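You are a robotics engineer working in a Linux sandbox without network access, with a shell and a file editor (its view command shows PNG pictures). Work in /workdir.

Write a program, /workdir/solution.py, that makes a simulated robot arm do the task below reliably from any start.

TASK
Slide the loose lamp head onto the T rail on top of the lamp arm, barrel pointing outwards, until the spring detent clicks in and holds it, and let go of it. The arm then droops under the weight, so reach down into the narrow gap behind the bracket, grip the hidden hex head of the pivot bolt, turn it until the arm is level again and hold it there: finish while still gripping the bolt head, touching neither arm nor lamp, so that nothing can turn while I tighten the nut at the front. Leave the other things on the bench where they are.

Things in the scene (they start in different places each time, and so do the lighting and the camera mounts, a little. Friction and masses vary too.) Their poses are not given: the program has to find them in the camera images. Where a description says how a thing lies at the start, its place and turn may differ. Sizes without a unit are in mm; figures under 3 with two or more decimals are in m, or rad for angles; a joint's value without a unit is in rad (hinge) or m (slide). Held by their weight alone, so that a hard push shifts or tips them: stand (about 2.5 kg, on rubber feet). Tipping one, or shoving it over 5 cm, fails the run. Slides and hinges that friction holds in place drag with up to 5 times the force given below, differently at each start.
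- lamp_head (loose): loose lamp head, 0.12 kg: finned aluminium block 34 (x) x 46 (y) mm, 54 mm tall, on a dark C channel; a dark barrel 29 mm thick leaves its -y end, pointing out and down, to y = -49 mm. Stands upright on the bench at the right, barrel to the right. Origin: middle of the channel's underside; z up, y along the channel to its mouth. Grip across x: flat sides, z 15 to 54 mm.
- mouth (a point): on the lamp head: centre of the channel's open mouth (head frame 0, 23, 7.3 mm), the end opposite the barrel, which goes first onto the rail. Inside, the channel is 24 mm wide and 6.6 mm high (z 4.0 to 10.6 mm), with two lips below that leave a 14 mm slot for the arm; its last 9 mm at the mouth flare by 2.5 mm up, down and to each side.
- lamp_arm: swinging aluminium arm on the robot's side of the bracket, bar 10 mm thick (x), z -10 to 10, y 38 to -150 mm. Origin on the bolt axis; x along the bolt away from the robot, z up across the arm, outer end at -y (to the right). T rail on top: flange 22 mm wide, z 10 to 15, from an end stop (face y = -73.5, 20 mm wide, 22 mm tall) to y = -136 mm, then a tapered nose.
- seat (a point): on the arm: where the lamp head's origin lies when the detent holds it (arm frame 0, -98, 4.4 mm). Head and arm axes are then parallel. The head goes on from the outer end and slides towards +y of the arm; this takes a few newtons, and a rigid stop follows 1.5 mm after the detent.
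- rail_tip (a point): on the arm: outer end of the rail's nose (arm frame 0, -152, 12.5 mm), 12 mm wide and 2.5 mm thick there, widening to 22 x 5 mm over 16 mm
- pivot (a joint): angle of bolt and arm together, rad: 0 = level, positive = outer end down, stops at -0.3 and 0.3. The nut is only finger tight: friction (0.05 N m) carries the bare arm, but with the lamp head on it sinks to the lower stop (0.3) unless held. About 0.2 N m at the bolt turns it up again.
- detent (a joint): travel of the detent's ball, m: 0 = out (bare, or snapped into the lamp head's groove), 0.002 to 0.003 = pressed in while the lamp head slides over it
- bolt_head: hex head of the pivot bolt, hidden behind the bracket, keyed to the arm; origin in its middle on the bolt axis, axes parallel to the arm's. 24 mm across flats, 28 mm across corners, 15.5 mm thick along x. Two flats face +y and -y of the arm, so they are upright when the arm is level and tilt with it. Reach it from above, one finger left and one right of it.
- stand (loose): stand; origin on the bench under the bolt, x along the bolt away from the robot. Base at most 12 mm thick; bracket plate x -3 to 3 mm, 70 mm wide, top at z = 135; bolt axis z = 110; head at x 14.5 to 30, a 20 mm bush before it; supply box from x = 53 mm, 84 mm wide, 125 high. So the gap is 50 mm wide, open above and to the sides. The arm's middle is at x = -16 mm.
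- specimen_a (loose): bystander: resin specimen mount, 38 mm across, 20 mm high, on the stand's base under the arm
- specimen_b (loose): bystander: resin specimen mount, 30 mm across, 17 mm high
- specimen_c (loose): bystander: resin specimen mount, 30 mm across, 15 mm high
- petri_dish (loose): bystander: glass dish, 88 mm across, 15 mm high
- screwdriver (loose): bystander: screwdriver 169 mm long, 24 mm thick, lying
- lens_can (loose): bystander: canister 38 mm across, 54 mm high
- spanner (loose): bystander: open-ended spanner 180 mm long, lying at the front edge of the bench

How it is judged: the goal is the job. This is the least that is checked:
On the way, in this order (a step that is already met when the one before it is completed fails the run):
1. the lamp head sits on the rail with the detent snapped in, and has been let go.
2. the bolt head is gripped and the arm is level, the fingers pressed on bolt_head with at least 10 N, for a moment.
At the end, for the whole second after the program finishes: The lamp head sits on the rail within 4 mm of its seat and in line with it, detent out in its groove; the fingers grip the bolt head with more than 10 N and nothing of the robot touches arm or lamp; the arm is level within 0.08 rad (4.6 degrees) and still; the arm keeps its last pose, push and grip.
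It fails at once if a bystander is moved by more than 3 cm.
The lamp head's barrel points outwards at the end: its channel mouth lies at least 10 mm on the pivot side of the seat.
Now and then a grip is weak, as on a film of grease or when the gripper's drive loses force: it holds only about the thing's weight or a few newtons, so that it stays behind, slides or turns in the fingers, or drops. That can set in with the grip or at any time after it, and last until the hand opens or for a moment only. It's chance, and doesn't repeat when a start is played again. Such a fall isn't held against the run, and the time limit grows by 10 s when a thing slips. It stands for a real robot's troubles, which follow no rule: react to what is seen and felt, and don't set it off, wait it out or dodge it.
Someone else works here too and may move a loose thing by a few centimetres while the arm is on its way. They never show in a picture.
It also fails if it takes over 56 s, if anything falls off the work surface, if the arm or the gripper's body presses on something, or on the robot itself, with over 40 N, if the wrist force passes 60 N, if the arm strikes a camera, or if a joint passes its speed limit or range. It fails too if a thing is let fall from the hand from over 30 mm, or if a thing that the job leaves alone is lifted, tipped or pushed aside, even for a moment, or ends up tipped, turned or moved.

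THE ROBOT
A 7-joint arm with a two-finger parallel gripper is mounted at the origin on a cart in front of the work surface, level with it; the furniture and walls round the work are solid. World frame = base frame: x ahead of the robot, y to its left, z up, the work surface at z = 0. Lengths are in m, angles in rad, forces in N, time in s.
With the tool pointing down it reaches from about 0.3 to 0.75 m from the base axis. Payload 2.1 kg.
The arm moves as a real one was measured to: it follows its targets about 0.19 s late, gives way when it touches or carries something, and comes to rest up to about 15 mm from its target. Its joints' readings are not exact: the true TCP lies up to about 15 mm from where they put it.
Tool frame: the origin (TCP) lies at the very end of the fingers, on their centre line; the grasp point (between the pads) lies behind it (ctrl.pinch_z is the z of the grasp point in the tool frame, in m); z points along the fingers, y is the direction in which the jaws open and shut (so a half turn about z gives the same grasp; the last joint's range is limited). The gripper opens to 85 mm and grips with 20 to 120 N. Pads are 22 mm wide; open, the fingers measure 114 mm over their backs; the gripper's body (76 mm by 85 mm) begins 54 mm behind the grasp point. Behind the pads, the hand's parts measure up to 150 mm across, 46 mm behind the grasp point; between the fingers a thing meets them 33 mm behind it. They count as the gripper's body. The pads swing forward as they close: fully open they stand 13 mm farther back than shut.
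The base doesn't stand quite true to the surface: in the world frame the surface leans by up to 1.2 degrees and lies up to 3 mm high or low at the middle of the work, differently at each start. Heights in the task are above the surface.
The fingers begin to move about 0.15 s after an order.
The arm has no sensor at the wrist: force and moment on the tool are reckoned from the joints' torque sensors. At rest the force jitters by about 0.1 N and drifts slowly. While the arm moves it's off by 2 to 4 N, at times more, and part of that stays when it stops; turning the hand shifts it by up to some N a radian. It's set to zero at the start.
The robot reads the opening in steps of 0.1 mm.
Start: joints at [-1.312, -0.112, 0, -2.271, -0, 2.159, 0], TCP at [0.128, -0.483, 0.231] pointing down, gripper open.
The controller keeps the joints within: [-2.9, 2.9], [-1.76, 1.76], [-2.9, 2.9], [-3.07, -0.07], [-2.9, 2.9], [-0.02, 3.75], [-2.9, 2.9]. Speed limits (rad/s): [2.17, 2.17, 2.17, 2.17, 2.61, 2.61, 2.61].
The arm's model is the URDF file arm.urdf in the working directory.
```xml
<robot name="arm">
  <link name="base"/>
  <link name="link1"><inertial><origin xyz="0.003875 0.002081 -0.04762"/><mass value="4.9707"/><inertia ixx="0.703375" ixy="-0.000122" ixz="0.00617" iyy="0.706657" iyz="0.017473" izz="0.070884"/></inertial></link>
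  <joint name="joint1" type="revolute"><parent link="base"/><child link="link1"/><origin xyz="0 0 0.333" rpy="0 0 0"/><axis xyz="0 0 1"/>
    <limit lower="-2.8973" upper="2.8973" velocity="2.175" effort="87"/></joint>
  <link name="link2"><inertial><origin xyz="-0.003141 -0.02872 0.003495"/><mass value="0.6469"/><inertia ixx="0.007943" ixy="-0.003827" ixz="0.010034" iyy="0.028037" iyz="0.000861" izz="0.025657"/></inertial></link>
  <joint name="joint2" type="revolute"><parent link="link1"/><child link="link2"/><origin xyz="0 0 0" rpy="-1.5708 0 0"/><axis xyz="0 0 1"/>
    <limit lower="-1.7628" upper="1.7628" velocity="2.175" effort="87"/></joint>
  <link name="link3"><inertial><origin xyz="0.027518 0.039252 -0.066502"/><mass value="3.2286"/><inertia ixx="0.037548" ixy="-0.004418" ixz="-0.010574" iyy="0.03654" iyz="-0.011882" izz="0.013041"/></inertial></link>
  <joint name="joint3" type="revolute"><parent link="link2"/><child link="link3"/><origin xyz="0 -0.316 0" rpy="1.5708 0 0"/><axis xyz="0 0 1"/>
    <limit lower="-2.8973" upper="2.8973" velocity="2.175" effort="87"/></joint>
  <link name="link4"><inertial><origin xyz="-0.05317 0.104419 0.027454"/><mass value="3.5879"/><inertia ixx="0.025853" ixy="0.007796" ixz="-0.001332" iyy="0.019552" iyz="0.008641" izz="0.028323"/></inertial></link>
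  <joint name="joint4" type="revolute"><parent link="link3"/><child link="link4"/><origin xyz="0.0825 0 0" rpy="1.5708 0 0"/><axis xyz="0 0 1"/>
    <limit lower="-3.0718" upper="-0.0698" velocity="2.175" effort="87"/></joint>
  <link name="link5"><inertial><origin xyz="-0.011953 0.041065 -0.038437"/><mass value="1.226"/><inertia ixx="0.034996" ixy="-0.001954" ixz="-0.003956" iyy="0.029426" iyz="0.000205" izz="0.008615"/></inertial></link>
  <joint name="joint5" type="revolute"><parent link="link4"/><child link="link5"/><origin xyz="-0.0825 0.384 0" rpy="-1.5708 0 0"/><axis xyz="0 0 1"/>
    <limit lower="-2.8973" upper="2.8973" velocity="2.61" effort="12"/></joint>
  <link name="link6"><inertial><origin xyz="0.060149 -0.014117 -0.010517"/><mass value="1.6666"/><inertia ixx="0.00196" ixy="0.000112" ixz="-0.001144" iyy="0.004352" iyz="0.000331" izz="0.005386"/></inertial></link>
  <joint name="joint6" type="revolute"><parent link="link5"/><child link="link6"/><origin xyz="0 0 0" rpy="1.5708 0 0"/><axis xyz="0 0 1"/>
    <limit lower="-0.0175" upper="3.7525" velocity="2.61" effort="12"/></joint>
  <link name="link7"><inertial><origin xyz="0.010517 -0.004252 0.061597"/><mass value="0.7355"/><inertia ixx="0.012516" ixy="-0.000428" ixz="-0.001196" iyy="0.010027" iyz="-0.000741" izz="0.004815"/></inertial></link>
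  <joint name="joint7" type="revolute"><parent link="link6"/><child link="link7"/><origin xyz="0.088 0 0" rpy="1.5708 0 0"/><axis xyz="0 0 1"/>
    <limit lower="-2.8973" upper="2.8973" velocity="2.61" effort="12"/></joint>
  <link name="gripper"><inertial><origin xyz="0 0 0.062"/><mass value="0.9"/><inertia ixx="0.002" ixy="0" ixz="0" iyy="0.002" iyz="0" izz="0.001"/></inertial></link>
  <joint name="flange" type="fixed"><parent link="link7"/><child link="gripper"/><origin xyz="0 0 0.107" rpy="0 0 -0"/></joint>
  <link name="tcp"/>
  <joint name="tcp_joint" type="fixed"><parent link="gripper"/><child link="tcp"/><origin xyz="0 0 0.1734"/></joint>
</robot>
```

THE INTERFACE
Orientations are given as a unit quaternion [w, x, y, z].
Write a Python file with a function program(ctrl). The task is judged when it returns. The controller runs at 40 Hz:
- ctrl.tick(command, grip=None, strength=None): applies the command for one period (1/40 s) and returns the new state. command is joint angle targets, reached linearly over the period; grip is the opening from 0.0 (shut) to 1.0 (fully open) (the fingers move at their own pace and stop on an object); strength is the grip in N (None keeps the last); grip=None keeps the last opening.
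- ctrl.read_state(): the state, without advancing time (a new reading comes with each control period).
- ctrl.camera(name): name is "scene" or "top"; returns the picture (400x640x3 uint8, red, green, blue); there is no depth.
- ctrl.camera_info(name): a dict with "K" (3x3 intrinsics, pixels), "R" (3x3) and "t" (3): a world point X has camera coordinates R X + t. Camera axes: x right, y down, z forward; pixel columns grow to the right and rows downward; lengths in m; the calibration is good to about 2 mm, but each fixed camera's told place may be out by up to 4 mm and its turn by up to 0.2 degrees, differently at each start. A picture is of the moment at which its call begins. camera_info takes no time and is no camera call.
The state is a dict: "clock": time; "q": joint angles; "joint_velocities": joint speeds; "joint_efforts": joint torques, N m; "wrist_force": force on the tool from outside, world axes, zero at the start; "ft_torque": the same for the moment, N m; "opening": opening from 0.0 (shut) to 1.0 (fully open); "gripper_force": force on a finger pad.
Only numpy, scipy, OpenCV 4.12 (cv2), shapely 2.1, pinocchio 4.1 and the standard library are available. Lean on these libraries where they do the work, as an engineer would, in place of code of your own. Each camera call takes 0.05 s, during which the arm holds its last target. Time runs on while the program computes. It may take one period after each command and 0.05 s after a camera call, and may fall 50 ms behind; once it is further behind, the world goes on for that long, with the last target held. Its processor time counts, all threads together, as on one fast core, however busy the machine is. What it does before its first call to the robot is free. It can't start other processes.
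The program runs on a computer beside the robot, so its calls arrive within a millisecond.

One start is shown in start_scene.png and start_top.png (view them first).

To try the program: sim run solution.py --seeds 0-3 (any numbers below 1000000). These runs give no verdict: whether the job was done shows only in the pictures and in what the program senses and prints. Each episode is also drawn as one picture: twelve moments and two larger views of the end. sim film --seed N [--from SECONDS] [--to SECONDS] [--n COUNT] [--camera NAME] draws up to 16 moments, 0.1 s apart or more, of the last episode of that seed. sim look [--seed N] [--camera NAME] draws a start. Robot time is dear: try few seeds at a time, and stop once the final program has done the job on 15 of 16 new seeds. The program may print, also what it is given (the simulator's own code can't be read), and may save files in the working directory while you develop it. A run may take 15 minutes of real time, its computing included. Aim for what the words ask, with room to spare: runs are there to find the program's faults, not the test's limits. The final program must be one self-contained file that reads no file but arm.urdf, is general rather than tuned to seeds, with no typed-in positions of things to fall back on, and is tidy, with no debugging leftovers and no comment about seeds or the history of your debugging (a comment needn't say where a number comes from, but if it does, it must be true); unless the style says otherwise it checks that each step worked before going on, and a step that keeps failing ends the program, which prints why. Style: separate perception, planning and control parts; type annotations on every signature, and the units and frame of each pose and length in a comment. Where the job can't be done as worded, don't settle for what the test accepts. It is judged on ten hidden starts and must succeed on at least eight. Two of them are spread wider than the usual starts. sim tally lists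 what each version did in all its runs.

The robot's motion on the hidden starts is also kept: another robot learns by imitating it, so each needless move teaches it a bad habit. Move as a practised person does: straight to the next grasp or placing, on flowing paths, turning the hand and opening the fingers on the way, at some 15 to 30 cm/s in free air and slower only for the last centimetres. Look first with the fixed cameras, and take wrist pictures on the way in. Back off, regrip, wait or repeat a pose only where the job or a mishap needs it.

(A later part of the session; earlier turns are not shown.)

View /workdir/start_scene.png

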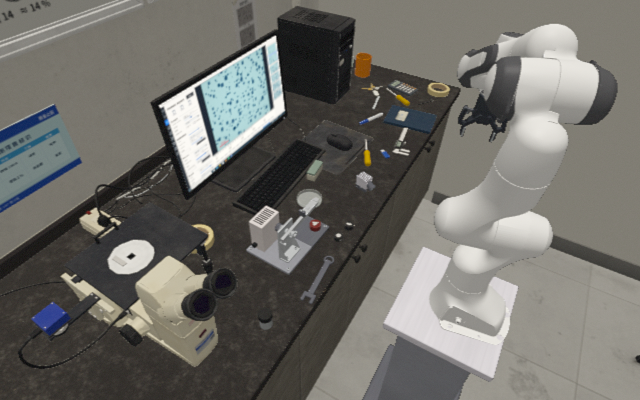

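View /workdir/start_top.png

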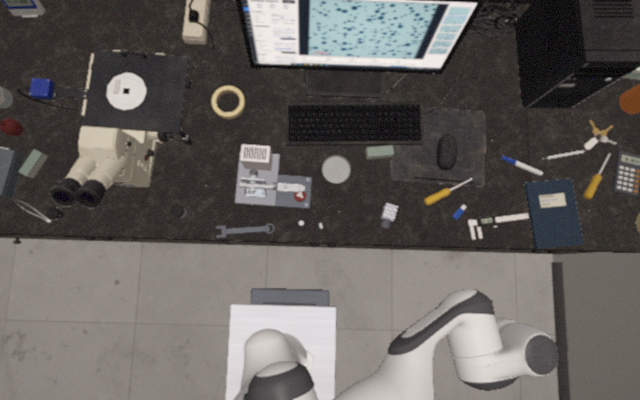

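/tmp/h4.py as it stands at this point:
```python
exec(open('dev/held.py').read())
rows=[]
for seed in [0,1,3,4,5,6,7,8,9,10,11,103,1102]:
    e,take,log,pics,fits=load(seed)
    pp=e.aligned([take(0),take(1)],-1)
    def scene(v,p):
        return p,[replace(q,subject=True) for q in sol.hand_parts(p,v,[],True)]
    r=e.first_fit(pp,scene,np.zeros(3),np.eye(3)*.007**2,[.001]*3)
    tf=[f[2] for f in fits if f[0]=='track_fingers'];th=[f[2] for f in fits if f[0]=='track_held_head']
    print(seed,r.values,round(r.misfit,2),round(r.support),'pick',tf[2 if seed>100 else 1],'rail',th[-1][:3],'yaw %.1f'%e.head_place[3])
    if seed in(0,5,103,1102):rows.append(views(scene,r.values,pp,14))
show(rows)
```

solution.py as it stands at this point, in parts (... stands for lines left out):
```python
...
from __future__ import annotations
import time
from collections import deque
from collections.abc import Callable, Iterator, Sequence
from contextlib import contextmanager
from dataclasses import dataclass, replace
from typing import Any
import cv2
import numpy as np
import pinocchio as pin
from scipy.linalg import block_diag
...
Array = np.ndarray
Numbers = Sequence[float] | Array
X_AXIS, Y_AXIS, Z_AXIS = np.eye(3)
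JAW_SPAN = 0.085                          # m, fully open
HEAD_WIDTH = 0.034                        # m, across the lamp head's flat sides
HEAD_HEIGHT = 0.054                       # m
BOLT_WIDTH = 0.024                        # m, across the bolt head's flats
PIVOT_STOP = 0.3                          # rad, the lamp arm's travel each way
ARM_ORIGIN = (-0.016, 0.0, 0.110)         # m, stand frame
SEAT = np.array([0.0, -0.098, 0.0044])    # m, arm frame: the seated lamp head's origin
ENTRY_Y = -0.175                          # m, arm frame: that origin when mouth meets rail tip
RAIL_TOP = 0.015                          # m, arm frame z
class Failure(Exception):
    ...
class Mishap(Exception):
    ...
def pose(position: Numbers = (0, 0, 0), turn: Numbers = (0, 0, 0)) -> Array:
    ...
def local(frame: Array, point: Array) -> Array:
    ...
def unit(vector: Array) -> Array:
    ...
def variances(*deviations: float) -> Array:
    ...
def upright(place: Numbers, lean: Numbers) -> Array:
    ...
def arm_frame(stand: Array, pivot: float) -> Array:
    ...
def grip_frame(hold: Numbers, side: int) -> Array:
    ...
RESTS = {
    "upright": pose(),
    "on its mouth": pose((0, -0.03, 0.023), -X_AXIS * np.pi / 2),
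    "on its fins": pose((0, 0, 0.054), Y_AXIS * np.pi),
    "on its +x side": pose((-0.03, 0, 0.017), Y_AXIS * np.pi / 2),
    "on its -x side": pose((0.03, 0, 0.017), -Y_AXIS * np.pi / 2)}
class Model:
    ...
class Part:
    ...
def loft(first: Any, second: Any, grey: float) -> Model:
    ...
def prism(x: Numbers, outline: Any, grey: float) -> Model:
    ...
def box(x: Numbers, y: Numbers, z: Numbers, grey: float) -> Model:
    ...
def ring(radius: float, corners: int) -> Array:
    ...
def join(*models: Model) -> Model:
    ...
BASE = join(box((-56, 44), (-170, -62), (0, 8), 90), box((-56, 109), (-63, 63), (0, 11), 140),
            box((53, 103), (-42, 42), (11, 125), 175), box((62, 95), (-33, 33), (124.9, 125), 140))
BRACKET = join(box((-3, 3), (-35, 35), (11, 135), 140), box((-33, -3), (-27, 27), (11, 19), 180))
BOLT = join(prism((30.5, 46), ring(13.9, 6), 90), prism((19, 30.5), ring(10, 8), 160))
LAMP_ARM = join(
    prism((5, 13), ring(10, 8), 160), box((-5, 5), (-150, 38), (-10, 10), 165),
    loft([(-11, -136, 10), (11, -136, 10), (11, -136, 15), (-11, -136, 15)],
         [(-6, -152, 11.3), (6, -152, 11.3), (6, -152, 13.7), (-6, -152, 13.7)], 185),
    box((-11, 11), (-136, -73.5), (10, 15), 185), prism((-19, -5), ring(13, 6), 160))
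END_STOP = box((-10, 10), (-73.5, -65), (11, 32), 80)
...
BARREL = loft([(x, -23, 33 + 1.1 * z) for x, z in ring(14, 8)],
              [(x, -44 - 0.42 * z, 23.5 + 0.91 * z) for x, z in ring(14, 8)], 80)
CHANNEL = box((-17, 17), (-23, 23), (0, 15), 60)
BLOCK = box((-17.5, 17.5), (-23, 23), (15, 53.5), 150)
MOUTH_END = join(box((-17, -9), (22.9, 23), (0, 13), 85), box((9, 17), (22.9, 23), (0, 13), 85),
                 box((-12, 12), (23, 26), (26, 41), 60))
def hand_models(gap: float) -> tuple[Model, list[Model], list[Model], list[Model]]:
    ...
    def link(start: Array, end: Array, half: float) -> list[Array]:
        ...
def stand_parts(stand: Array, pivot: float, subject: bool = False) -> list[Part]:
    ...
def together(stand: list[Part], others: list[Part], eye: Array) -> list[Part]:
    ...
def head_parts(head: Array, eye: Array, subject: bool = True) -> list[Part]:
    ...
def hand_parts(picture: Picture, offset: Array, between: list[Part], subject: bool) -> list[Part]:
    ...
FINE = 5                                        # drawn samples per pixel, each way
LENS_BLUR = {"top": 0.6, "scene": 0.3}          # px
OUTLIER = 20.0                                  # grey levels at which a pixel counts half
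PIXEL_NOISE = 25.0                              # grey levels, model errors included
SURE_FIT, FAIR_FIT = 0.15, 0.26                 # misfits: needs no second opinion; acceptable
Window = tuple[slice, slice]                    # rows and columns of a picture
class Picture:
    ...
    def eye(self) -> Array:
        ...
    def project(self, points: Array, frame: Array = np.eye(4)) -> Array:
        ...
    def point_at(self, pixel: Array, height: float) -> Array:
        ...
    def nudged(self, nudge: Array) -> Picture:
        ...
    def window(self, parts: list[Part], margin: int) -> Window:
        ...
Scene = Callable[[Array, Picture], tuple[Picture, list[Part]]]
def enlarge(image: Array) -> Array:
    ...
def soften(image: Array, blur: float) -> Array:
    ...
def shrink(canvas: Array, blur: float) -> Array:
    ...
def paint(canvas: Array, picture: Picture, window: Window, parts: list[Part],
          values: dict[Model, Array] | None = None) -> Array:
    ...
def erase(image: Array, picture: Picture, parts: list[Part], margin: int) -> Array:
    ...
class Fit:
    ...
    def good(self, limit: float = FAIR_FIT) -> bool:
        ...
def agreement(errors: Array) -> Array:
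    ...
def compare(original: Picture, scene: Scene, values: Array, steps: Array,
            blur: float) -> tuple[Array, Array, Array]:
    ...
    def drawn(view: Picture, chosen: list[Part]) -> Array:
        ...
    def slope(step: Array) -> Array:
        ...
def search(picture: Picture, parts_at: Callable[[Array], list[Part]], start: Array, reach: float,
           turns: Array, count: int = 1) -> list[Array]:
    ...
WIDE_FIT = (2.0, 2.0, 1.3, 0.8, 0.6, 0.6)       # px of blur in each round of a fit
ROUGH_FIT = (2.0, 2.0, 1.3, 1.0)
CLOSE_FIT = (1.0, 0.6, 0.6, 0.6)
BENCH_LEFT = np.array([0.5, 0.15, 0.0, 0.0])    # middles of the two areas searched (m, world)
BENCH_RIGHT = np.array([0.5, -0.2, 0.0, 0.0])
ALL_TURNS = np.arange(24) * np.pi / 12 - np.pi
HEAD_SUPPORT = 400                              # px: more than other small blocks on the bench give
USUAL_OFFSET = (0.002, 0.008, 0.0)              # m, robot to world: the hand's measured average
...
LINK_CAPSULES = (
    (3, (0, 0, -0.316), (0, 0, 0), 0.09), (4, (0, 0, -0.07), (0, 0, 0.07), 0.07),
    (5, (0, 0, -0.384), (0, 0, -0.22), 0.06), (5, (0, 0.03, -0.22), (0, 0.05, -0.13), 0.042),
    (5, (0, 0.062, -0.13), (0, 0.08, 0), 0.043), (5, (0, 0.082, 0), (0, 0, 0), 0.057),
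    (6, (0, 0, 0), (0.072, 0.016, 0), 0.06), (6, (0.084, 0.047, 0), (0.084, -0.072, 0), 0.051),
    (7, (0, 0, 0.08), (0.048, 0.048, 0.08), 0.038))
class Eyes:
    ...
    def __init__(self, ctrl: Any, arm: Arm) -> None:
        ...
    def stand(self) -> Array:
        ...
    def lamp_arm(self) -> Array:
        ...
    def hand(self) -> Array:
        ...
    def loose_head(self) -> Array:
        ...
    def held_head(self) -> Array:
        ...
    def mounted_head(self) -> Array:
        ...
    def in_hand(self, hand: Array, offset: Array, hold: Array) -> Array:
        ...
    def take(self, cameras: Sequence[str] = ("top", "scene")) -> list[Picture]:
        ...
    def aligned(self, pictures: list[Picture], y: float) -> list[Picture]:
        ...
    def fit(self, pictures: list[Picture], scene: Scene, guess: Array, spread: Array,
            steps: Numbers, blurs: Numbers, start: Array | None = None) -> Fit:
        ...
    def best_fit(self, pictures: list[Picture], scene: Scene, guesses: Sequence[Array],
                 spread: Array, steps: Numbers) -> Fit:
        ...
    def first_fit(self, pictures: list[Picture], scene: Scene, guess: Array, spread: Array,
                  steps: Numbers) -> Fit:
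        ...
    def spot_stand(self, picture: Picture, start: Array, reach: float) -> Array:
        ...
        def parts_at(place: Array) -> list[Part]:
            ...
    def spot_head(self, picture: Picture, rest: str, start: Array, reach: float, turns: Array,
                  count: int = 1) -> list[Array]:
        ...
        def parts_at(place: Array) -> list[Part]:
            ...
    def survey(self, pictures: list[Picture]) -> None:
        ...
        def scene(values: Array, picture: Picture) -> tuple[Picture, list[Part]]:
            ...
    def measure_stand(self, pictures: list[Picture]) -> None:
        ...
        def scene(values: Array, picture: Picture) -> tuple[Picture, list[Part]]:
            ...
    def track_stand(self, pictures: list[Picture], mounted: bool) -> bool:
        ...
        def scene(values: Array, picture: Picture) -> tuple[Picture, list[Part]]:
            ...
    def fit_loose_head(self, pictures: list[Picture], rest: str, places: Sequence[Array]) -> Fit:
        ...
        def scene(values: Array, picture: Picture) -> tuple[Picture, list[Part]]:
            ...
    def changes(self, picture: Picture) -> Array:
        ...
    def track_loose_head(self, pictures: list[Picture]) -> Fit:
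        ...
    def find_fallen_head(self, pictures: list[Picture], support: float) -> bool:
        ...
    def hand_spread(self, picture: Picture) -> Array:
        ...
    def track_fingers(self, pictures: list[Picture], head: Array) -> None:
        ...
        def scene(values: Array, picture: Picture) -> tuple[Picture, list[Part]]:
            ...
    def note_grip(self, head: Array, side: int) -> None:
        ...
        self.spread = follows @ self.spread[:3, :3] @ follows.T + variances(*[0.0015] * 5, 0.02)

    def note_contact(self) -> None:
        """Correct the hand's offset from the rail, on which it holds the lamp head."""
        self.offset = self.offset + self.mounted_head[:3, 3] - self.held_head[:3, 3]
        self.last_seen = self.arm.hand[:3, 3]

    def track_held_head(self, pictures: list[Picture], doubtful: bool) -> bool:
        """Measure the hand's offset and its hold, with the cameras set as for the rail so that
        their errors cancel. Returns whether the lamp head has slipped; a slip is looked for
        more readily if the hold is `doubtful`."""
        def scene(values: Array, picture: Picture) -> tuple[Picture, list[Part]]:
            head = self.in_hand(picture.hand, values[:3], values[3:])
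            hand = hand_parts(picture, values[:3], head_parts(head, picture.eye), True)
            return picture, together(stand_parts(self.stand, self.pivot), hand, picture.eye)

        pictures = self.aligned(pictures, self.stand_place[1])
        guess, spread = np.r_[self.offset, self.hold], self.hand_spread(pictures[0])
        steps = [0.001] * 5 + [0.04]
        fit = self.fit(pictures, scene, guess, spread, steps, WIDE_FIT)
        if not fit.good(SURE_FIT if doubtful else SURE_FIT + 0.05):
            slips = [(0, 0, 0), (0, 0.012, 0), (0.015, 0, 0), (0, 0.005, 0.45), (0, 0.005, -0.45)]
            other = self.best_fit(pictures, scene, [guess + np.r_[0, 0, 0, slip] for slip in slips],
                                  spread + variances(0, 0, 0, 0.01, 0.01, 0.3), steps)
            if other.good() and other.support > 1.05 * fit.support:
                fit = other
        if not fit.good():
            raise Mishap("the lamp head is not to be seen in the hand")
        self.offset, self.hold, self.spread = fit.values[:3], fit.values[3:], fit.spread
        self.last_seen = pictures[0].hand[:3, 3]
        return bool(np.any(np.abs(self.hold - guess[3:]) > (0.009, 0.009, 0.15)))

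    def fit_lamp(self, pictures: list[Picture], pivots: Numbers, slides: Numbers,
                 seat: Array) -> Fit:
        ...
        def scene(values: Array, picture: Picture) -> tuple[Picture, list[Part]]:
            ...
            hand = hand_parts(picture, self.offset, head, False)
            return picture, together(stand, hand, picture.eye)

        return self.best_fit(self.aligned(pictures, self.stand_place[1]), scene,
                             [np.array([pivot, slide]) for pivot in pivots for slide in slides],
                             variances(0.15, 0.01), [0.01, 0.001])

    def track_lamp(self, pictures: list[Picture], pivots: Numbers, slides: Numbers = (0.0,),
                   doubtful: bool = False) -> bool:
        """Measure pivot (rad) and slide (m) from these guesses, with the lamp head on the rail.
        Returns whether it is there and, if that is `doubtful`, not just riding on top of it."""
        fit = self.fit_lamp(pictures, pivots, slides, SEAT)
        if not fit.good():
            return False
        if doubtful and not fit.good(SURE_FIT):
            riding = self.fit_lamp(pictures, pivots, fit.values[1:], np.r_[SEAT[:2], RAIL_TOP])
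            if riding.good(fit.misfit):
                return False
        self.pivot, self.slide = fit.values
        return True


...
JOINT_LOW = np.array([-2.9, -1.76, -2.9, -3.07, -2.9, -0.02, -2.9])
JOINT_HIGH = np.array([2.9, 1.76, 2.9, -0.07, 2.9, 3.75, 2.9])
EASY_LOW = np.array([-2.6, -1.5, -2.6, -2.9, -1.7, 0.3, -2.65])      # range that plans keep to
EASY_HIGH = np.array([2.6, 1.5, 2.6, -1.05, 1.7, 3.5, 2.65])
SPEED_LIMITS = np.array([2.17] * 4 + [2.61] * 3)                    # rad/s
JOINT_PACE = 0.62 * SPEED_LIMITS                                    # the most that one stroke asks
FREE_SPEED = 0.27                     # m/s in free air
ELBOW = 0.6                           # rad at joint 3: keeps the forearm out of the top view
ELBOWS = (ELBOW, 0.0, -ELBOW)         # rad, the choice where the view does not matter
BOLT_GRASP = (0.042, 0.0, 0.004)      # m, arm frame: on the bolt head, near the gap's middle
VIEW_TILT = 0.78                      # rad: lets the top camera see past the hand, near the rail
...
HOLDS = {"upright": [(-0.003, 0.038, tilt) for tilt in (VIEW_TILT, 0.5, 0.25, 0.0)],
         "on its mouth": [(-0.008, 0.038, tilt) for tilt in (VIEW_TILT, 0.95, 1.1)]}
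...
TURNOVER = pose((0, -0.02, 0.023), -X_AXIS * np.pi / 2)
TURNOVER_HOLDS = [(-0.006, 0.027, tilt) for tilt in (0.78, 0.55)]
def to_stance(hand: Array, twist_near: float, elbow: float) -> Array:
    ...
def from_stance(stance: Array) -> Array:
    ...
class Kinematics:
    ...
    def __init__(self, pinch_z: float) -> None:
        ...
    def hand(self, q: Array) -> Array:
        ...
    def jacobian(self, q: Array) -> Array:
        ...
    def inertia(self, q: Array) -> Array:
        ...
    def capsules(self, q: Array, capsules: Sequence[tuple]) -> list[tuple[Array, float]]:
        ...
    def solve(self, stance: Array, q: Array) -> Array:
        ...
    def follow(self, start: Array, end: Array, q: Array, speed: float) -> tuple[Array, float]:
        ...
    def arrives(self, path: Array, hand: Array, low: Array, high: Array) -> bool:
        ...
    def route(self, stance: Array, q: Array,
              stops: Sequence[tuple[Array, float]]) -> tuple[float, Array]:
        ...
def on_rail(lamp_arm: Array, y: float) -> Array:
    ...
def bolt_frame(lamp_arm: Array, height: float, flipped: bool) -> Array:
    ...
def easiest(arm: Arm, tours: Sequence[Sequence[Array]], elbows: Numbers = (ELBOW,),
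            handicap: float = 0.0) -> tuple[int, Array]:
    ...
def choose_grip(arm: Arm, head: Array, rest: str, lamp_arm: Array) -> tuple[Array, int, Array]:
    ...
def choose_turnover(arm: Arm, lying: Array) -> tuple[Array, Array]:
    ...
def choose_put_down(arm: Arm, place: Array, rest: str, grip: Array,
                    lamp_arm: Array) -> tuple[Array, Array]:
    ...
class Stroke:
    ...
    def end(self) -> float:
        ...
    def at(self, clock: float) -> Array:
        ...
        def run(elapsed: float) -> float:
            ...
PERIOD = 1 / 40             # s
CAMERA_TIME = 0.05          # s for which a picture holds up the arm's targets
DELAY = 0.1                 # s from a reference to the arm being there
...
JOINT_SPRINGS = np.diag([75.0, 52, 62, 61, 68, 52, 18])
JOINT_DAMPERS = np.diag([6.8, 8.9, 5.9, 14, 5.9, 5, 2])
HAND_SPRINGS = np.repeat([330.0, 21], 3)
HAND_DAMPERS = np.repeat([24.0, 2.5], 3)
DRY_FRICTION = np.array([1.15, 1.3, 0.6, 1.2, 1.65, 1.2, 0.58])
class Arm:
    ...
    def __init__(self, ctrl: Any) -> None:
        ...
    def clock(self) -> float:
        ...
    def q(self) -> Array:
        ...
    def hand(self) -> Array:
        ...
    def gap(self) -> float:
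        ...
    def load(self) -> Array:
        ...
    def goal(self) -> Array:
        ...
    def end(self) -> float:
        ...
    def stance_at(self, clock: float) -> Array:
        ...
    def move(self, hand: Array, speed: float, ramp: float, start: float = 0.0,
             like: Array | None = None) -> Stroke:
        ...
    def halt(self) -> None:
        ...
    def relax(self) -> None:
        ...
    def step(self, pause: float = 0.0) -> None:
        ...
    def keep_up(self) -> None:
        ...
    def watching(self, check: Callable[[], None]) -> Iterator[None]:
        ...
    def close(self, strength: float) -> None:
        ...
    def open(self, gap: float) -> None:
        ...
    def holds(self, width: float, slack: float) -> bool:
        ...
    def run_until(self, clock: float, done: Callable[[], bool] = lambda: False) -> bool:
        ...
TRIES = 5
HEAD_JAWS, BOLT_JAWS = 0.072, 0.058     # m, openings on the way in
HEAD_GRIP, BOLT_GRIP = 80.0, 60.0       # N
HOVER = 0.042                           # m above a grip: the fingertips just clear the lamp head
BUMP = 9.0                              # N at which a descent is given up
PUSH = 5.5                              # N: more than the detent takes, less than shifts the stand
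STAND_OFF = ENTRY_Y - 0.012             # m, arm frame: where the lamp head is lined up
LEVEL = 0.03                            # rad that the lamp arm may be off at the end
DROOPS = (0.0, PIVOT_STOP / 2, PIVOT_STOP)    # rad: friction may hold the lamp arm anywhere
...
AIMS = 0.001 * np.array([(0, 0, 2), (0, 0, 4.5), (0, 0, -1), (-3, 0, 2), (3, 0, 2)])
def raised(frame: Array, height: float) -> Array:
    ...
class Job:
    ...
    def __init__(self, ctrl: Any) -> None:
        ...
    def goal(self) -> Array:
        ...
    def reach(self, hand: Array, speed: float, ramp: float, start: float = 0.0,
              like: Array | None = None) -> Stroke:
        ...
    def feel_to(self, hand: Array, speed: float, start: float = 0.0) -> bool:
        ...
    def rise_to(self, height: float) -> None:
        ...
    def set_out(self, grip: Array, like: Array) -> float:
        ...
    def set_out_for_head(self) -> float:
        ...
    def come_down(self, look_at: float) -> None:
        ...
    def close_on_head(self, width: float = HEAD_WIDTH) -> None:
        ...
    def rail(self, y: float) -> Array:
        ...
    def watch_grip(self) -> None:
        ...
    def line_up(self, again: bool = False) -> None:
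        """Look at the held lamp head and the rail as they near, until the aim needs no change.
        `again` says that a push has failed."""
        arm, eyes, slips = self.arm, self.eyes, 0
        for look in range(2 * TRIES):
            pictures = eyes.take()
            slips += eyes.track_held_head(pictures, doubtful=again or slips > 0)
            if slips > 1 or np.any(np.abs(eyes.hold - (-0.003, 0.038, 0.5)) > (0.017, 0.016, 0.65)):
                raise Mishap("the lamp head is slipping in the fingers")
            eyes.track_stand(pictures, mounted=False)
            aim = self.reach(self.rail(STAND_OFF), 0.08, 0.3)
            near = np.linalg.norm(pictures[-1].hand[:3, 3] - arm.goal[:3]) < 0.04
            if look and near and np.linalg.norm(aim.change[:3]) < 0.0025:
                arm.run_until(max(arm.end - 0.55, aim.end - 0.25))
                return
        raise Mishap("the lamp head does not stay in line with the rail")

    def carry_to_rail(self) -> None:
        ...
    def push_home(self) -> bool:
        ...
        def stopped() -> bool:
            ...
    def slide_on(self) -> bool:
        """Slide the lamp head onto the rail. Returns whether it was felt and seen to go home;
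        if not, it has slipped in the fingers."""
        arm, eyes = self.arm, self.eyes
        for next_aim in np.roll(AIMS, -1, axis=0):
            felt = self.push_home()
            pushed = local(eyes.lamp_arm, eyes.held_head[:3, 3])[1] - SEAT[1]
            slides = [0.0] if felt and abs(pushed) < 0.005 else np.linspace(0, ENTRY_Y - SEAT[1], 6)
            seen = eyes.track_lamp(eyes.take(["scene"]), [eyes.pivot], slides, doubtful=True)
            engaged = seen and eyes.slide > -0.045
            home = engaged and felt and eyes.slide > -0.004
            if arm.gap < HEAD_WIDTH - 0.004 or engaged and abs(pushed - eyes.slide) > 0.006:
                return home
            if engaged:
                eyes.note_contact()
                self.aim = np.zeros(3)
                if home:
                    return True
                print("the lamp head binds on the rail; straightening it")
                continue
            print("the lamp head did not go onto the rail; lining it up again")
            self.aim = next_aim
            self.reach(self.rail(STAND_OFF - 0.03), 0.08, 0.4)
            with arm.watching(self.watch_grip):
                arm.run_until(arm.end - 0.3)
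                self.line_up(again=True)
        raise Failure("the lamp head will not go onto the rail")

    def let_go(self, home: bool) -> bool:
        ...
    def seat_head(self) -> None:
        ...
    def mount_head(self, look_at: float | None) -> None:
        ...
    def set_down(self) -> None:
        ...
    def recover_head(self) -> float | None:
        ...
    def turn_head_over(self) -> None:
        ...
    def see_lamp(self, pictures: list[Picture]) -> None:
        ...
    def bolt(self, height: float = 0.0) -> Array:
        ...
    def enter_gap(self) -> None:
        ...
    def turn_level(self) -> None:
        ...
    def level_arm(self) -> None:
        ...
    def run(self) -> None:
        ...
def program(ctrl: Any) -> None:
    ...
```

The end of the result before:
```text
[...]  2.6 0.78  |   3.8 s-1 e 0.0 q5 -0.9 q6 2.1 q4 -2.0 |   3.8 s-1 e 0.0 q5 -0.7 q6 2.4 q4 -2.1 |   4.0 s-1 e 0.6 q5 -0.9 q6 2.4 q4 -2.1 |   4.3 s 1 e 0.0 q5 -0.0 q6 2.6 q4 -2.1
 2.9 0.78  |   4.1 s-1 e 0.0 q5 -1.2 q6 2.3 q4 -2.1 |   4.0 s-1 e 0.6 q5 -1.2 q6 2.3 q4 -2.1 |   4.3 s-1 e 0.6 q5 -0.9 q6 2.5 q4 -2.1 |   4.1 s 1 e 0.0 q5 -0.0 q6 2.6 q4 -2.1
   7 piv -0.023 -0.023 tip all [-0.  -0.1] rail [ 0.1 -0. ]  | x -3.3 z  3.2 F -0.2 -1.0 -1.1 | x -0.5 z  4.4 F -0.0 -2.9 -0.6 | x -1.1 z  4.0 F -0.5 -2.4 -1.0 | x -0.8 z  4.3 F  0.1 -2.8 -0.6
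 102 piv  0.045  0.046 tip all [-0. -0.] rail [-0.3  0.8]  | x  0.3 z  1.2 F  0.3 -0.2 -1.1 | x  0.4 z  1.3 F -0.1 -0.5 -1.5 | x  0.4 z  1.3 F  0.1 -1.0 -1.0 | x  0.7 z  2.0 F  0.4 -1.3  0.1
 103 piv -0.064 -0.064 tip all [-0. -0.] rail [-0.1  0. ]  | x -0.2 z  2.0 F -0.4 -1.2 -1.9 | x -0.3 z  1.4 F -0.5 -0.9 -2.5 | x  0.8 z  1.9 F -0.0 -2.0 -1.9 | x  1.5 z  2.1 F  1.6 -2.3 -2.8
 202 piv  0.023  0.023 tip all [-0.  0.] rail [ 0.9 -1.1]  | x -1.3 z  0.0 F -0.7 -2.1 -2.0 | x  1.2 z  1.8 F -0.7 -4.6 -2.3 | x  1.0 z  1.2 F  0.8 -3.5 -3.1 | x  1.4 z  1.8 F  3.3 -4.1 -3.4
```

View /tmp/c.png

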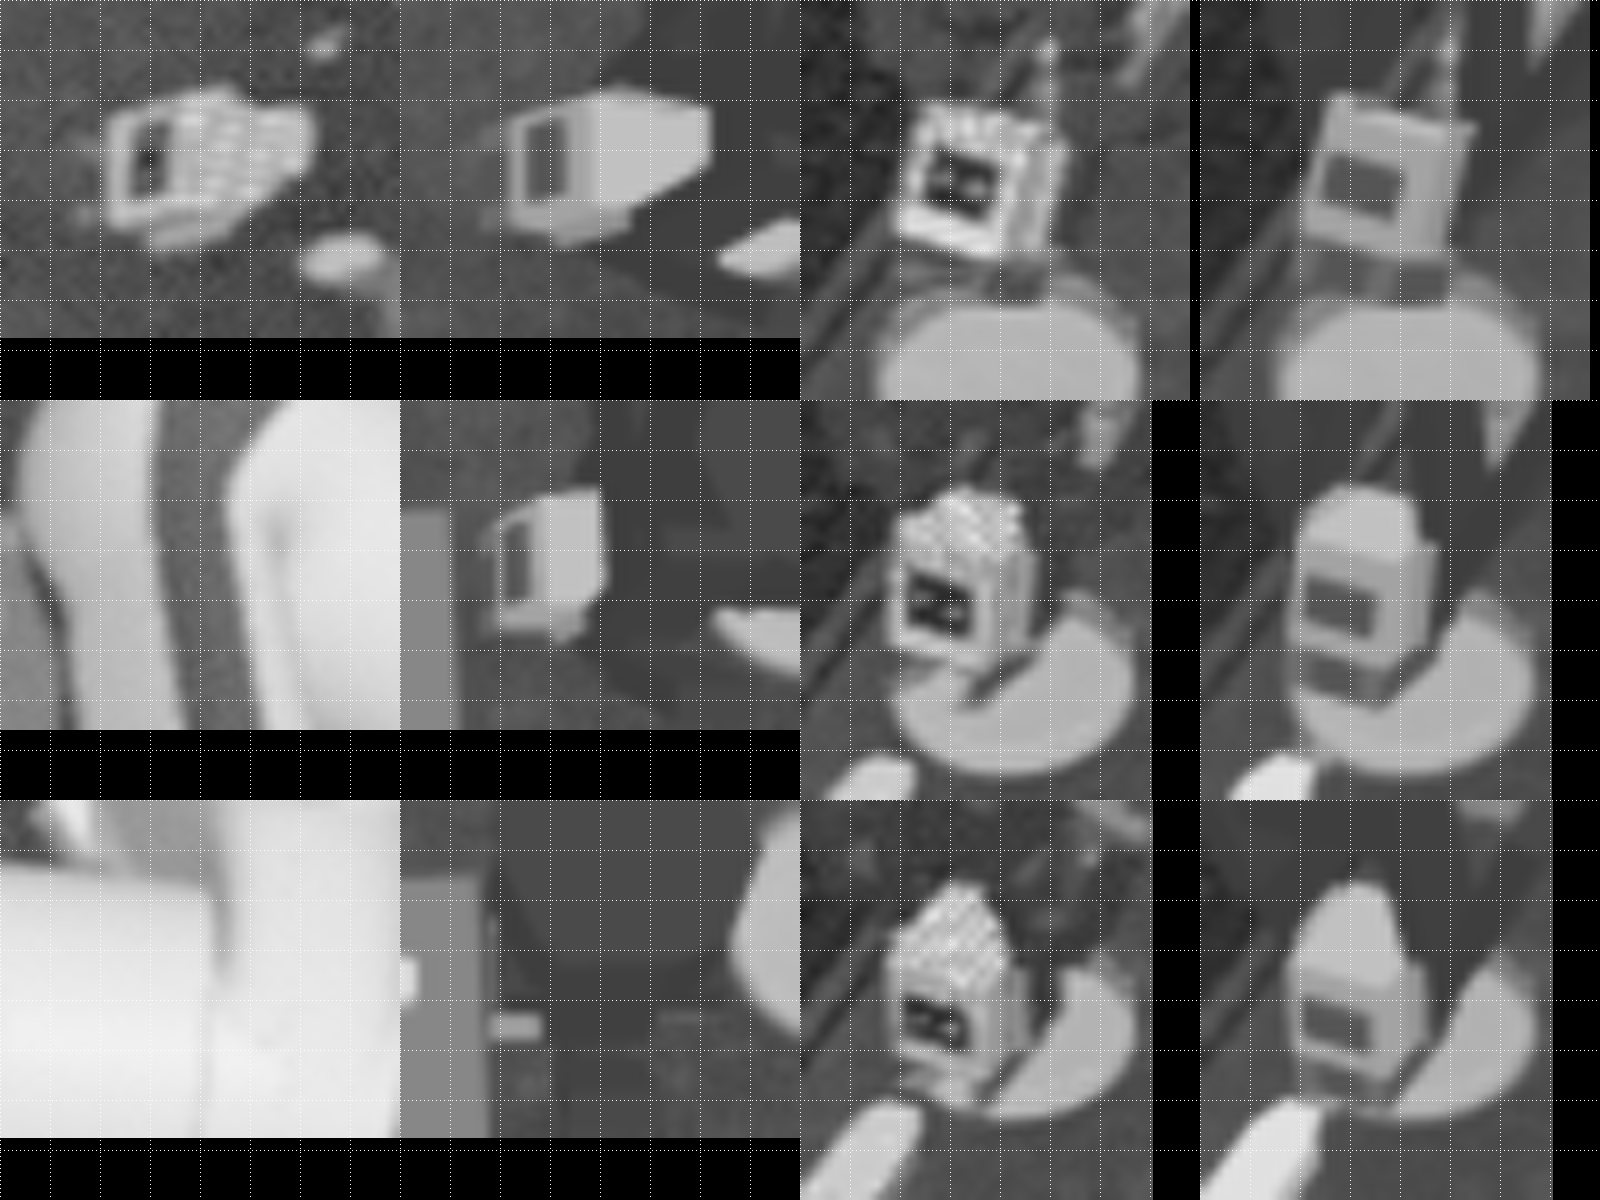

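```bash
cd /workdir && cat > /tmp/h6.py <<'E'
exec(open('dev/held.py').read())
box,join=sol.box,sol.join
def variant(name):
    global CH
    if name=='old':return OLD
    w,l,lz,rz,g=name
    side=lambda s:join(box(sorted((s*l,s*w)),(-23,23),(0,lz),g),box(sorted((s*w,s*17)),(-23,23),(0,rz),g))
    sides=[side(-1),side(1)];roof=box((-17,17),(-23,23),(rz,15),g);plug=box((-12, 12), (23, 26), (26, 41), 60)
    def head_parts(head,eye,subject=True):
        a,along,above=sol.local(head,eye)
        mid=[*(sides if a>0 else sides[::-1]),roof,sol.BLOCK]
        if above<0:mid=[sol.BLOCK,roof,*(sides if a>0 else sides[::-1])]
        ms=[sol.BARREL,*mid,plug] if along>0 else [plug,*mid,sol.BARREL]
        return [sol.Part(m,head,subject) for m in ms]
    return head_parts
OLD=sol.head_parts
D=[]
for seed in [0,1,3,4,5,6,7,9,10,11,102,103,202]:
    e,take,log,pics,fits=load(seed)
    k=[i for i,f in enumerate(fits) if f[0]=='track_held_head'][-1];f=fits[k];st=f[4]
    lf=[g for g in fits[k:] if g[0] in('fit_lamp','track_lamp')]
    t1=lf[0][1];j=max(i for i,p in enumerate(pics) if p[1]['clock']<=t1+1e-6)
    i=max(i for i,p in enumerate(pics) if p[0]=='top' and p[1]['clock']<f[1])
    D.append((seed,e,st,[take(i),take(i+1)],take(j)))
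for name in ['old',(14,9,2,13,80),(14,9,2,13,100),(13,8,3,12,80),(14.5,9.5,1.5,13.1,70)]:
    sol.head_parts=variant(name);R=[];rows=[]
    for seed,e,st,raw,seat in D:
        e.side=int(st['side']);pv=e.pivot=float(st['pivot']);e.offset=st['offset'];e.hold=st['hold']
        def scene(v,p):
            head=e.in_hand(p.hand,v[:3],v[3:6])
            return p,sol.together(sol.stand_parts(e.stand,e.pivot),sol.hand_parts(p,v[:3],sol.head_parts(head,p.eye),True),p.eye)
        pp=e.aligned(raw,1)
        r=e.fit(pp,scene,np.r_[st['offset'],st['hold']],sol.variances(*[.005]*3,.002,.002,.02),[.001]*5+[.04],(1,1,.6,.6,.6,.6))
        if seed in(3,102,202):rows.append(views(scene,r.values,pp))
        q=e.fit_lamp([seat],[pv],[0],sol.SEAT);e.pivot,e.slide=q.values
        H=np.linalg.inv(e.mounted_head)@e.in_hand(seat.hand,r.values[:3],r.values[3:])
        R.append([*H[:3,3]*1e3,r.misfit,r.support,q.misfit,e.pivot-pv,e.slide*1e3])
    R=np.array(R);print(name,'mean',R.mean(0).round(3),'sd',R.std(0).round(3),'\n   z',R[:,2].round(1),'\n   x',R[:,0].round(1))
    if name==(14,9,2,13,80):show(rows)
E
python /tmp/h6.py
```

View /tmp/c.png

```text
old mean [  1.257   0.8     1.901   0.128 378.048   0.123   0.011   0.954] sd [  0.797   1.343   1.713   0.018 116.142   0.021   0.015   0.592] 
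   z [ 0.9 -1.4  3.2  2.6  2.3  3.7  5.4  2.   1.4  0.5  0.5  3.4  0.4] 
   x [ 1.1  2.8  1.1  0.7  1.7  0.8 -0.7  1.3  0.9  2.2  1.3  1.8  1.4]
(14, 9, 2, 13, 80) mean [  1.188   1.208   2.061   0.115 387.465   0.122   0.01    0.816] sd [  0.976   1.693   1.819   0.016 115.198   0.021   0.016   0.538] 
   z [ 0.7 -1.4  3.   2.6  2.1  4.2  6.2  2.1  1.4  0.6  0.5  3.1  1.4] 
   x [ 1.1  2.9  1.2  0.7  1.8  0.9 -1.4  1.3  0.8  2.2  1.3  1.9  0.7]
(14, 9, 2, 13, 100) mean [  1.252   1.101   1.944   0.115 387.623   0.122   0.01    0.832] sd [  0.819   1.475   1.574   0.016 115.089   0.021   0.015   0.537] 
   z [ 0.6 -1.3  3.   2.3  2.2  4.4  4.7  2.2  1.5  0.7  0.5  3.   1.4] 
   x [ 1.1  2.9  1.2  0.8  1.8  1.  -0.7  1.3  0.8  2.1  1.3  2.   0.8]
(13, 8, 3, 12, 80) mean [  1.277   0.948   1.944   0.115 387.647   0.122   0.01    0.802] sd [  0.731   1.412   1.514   0.016 115.286   0.021   0.015   0.597] 
   z [ 0.8 -1.2  3.1  2.6  2.2  4.4  4.3  2.3  1.3  0.9  0.5  2.7  1.4] 
   x [ 1.   2.8  1.2  0.7  1.7  0.9 -0.1  1.2  0.9  2.2  1.4  2.1  0.7]
(14.5, 9.5, 1.5, 13.1, 70) mean [  1.317   1.12    1.84    0.117 386.558   0.122   0.01    0.809] sd [  0.689   1.353   1.51    0.015 115.279   0.021   0.016   0.577] 
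   z [ 0.7 -1.3  2.9  2.5  2.2  4.4  3.4  2.1  1.5  0.5  0.1  3.5  1.3] 
   x [1.1 2.9 1.2 0.7 1.8 0.7 0.3 1.2 0.8 2.3 1.3 1.9 0.9]
```

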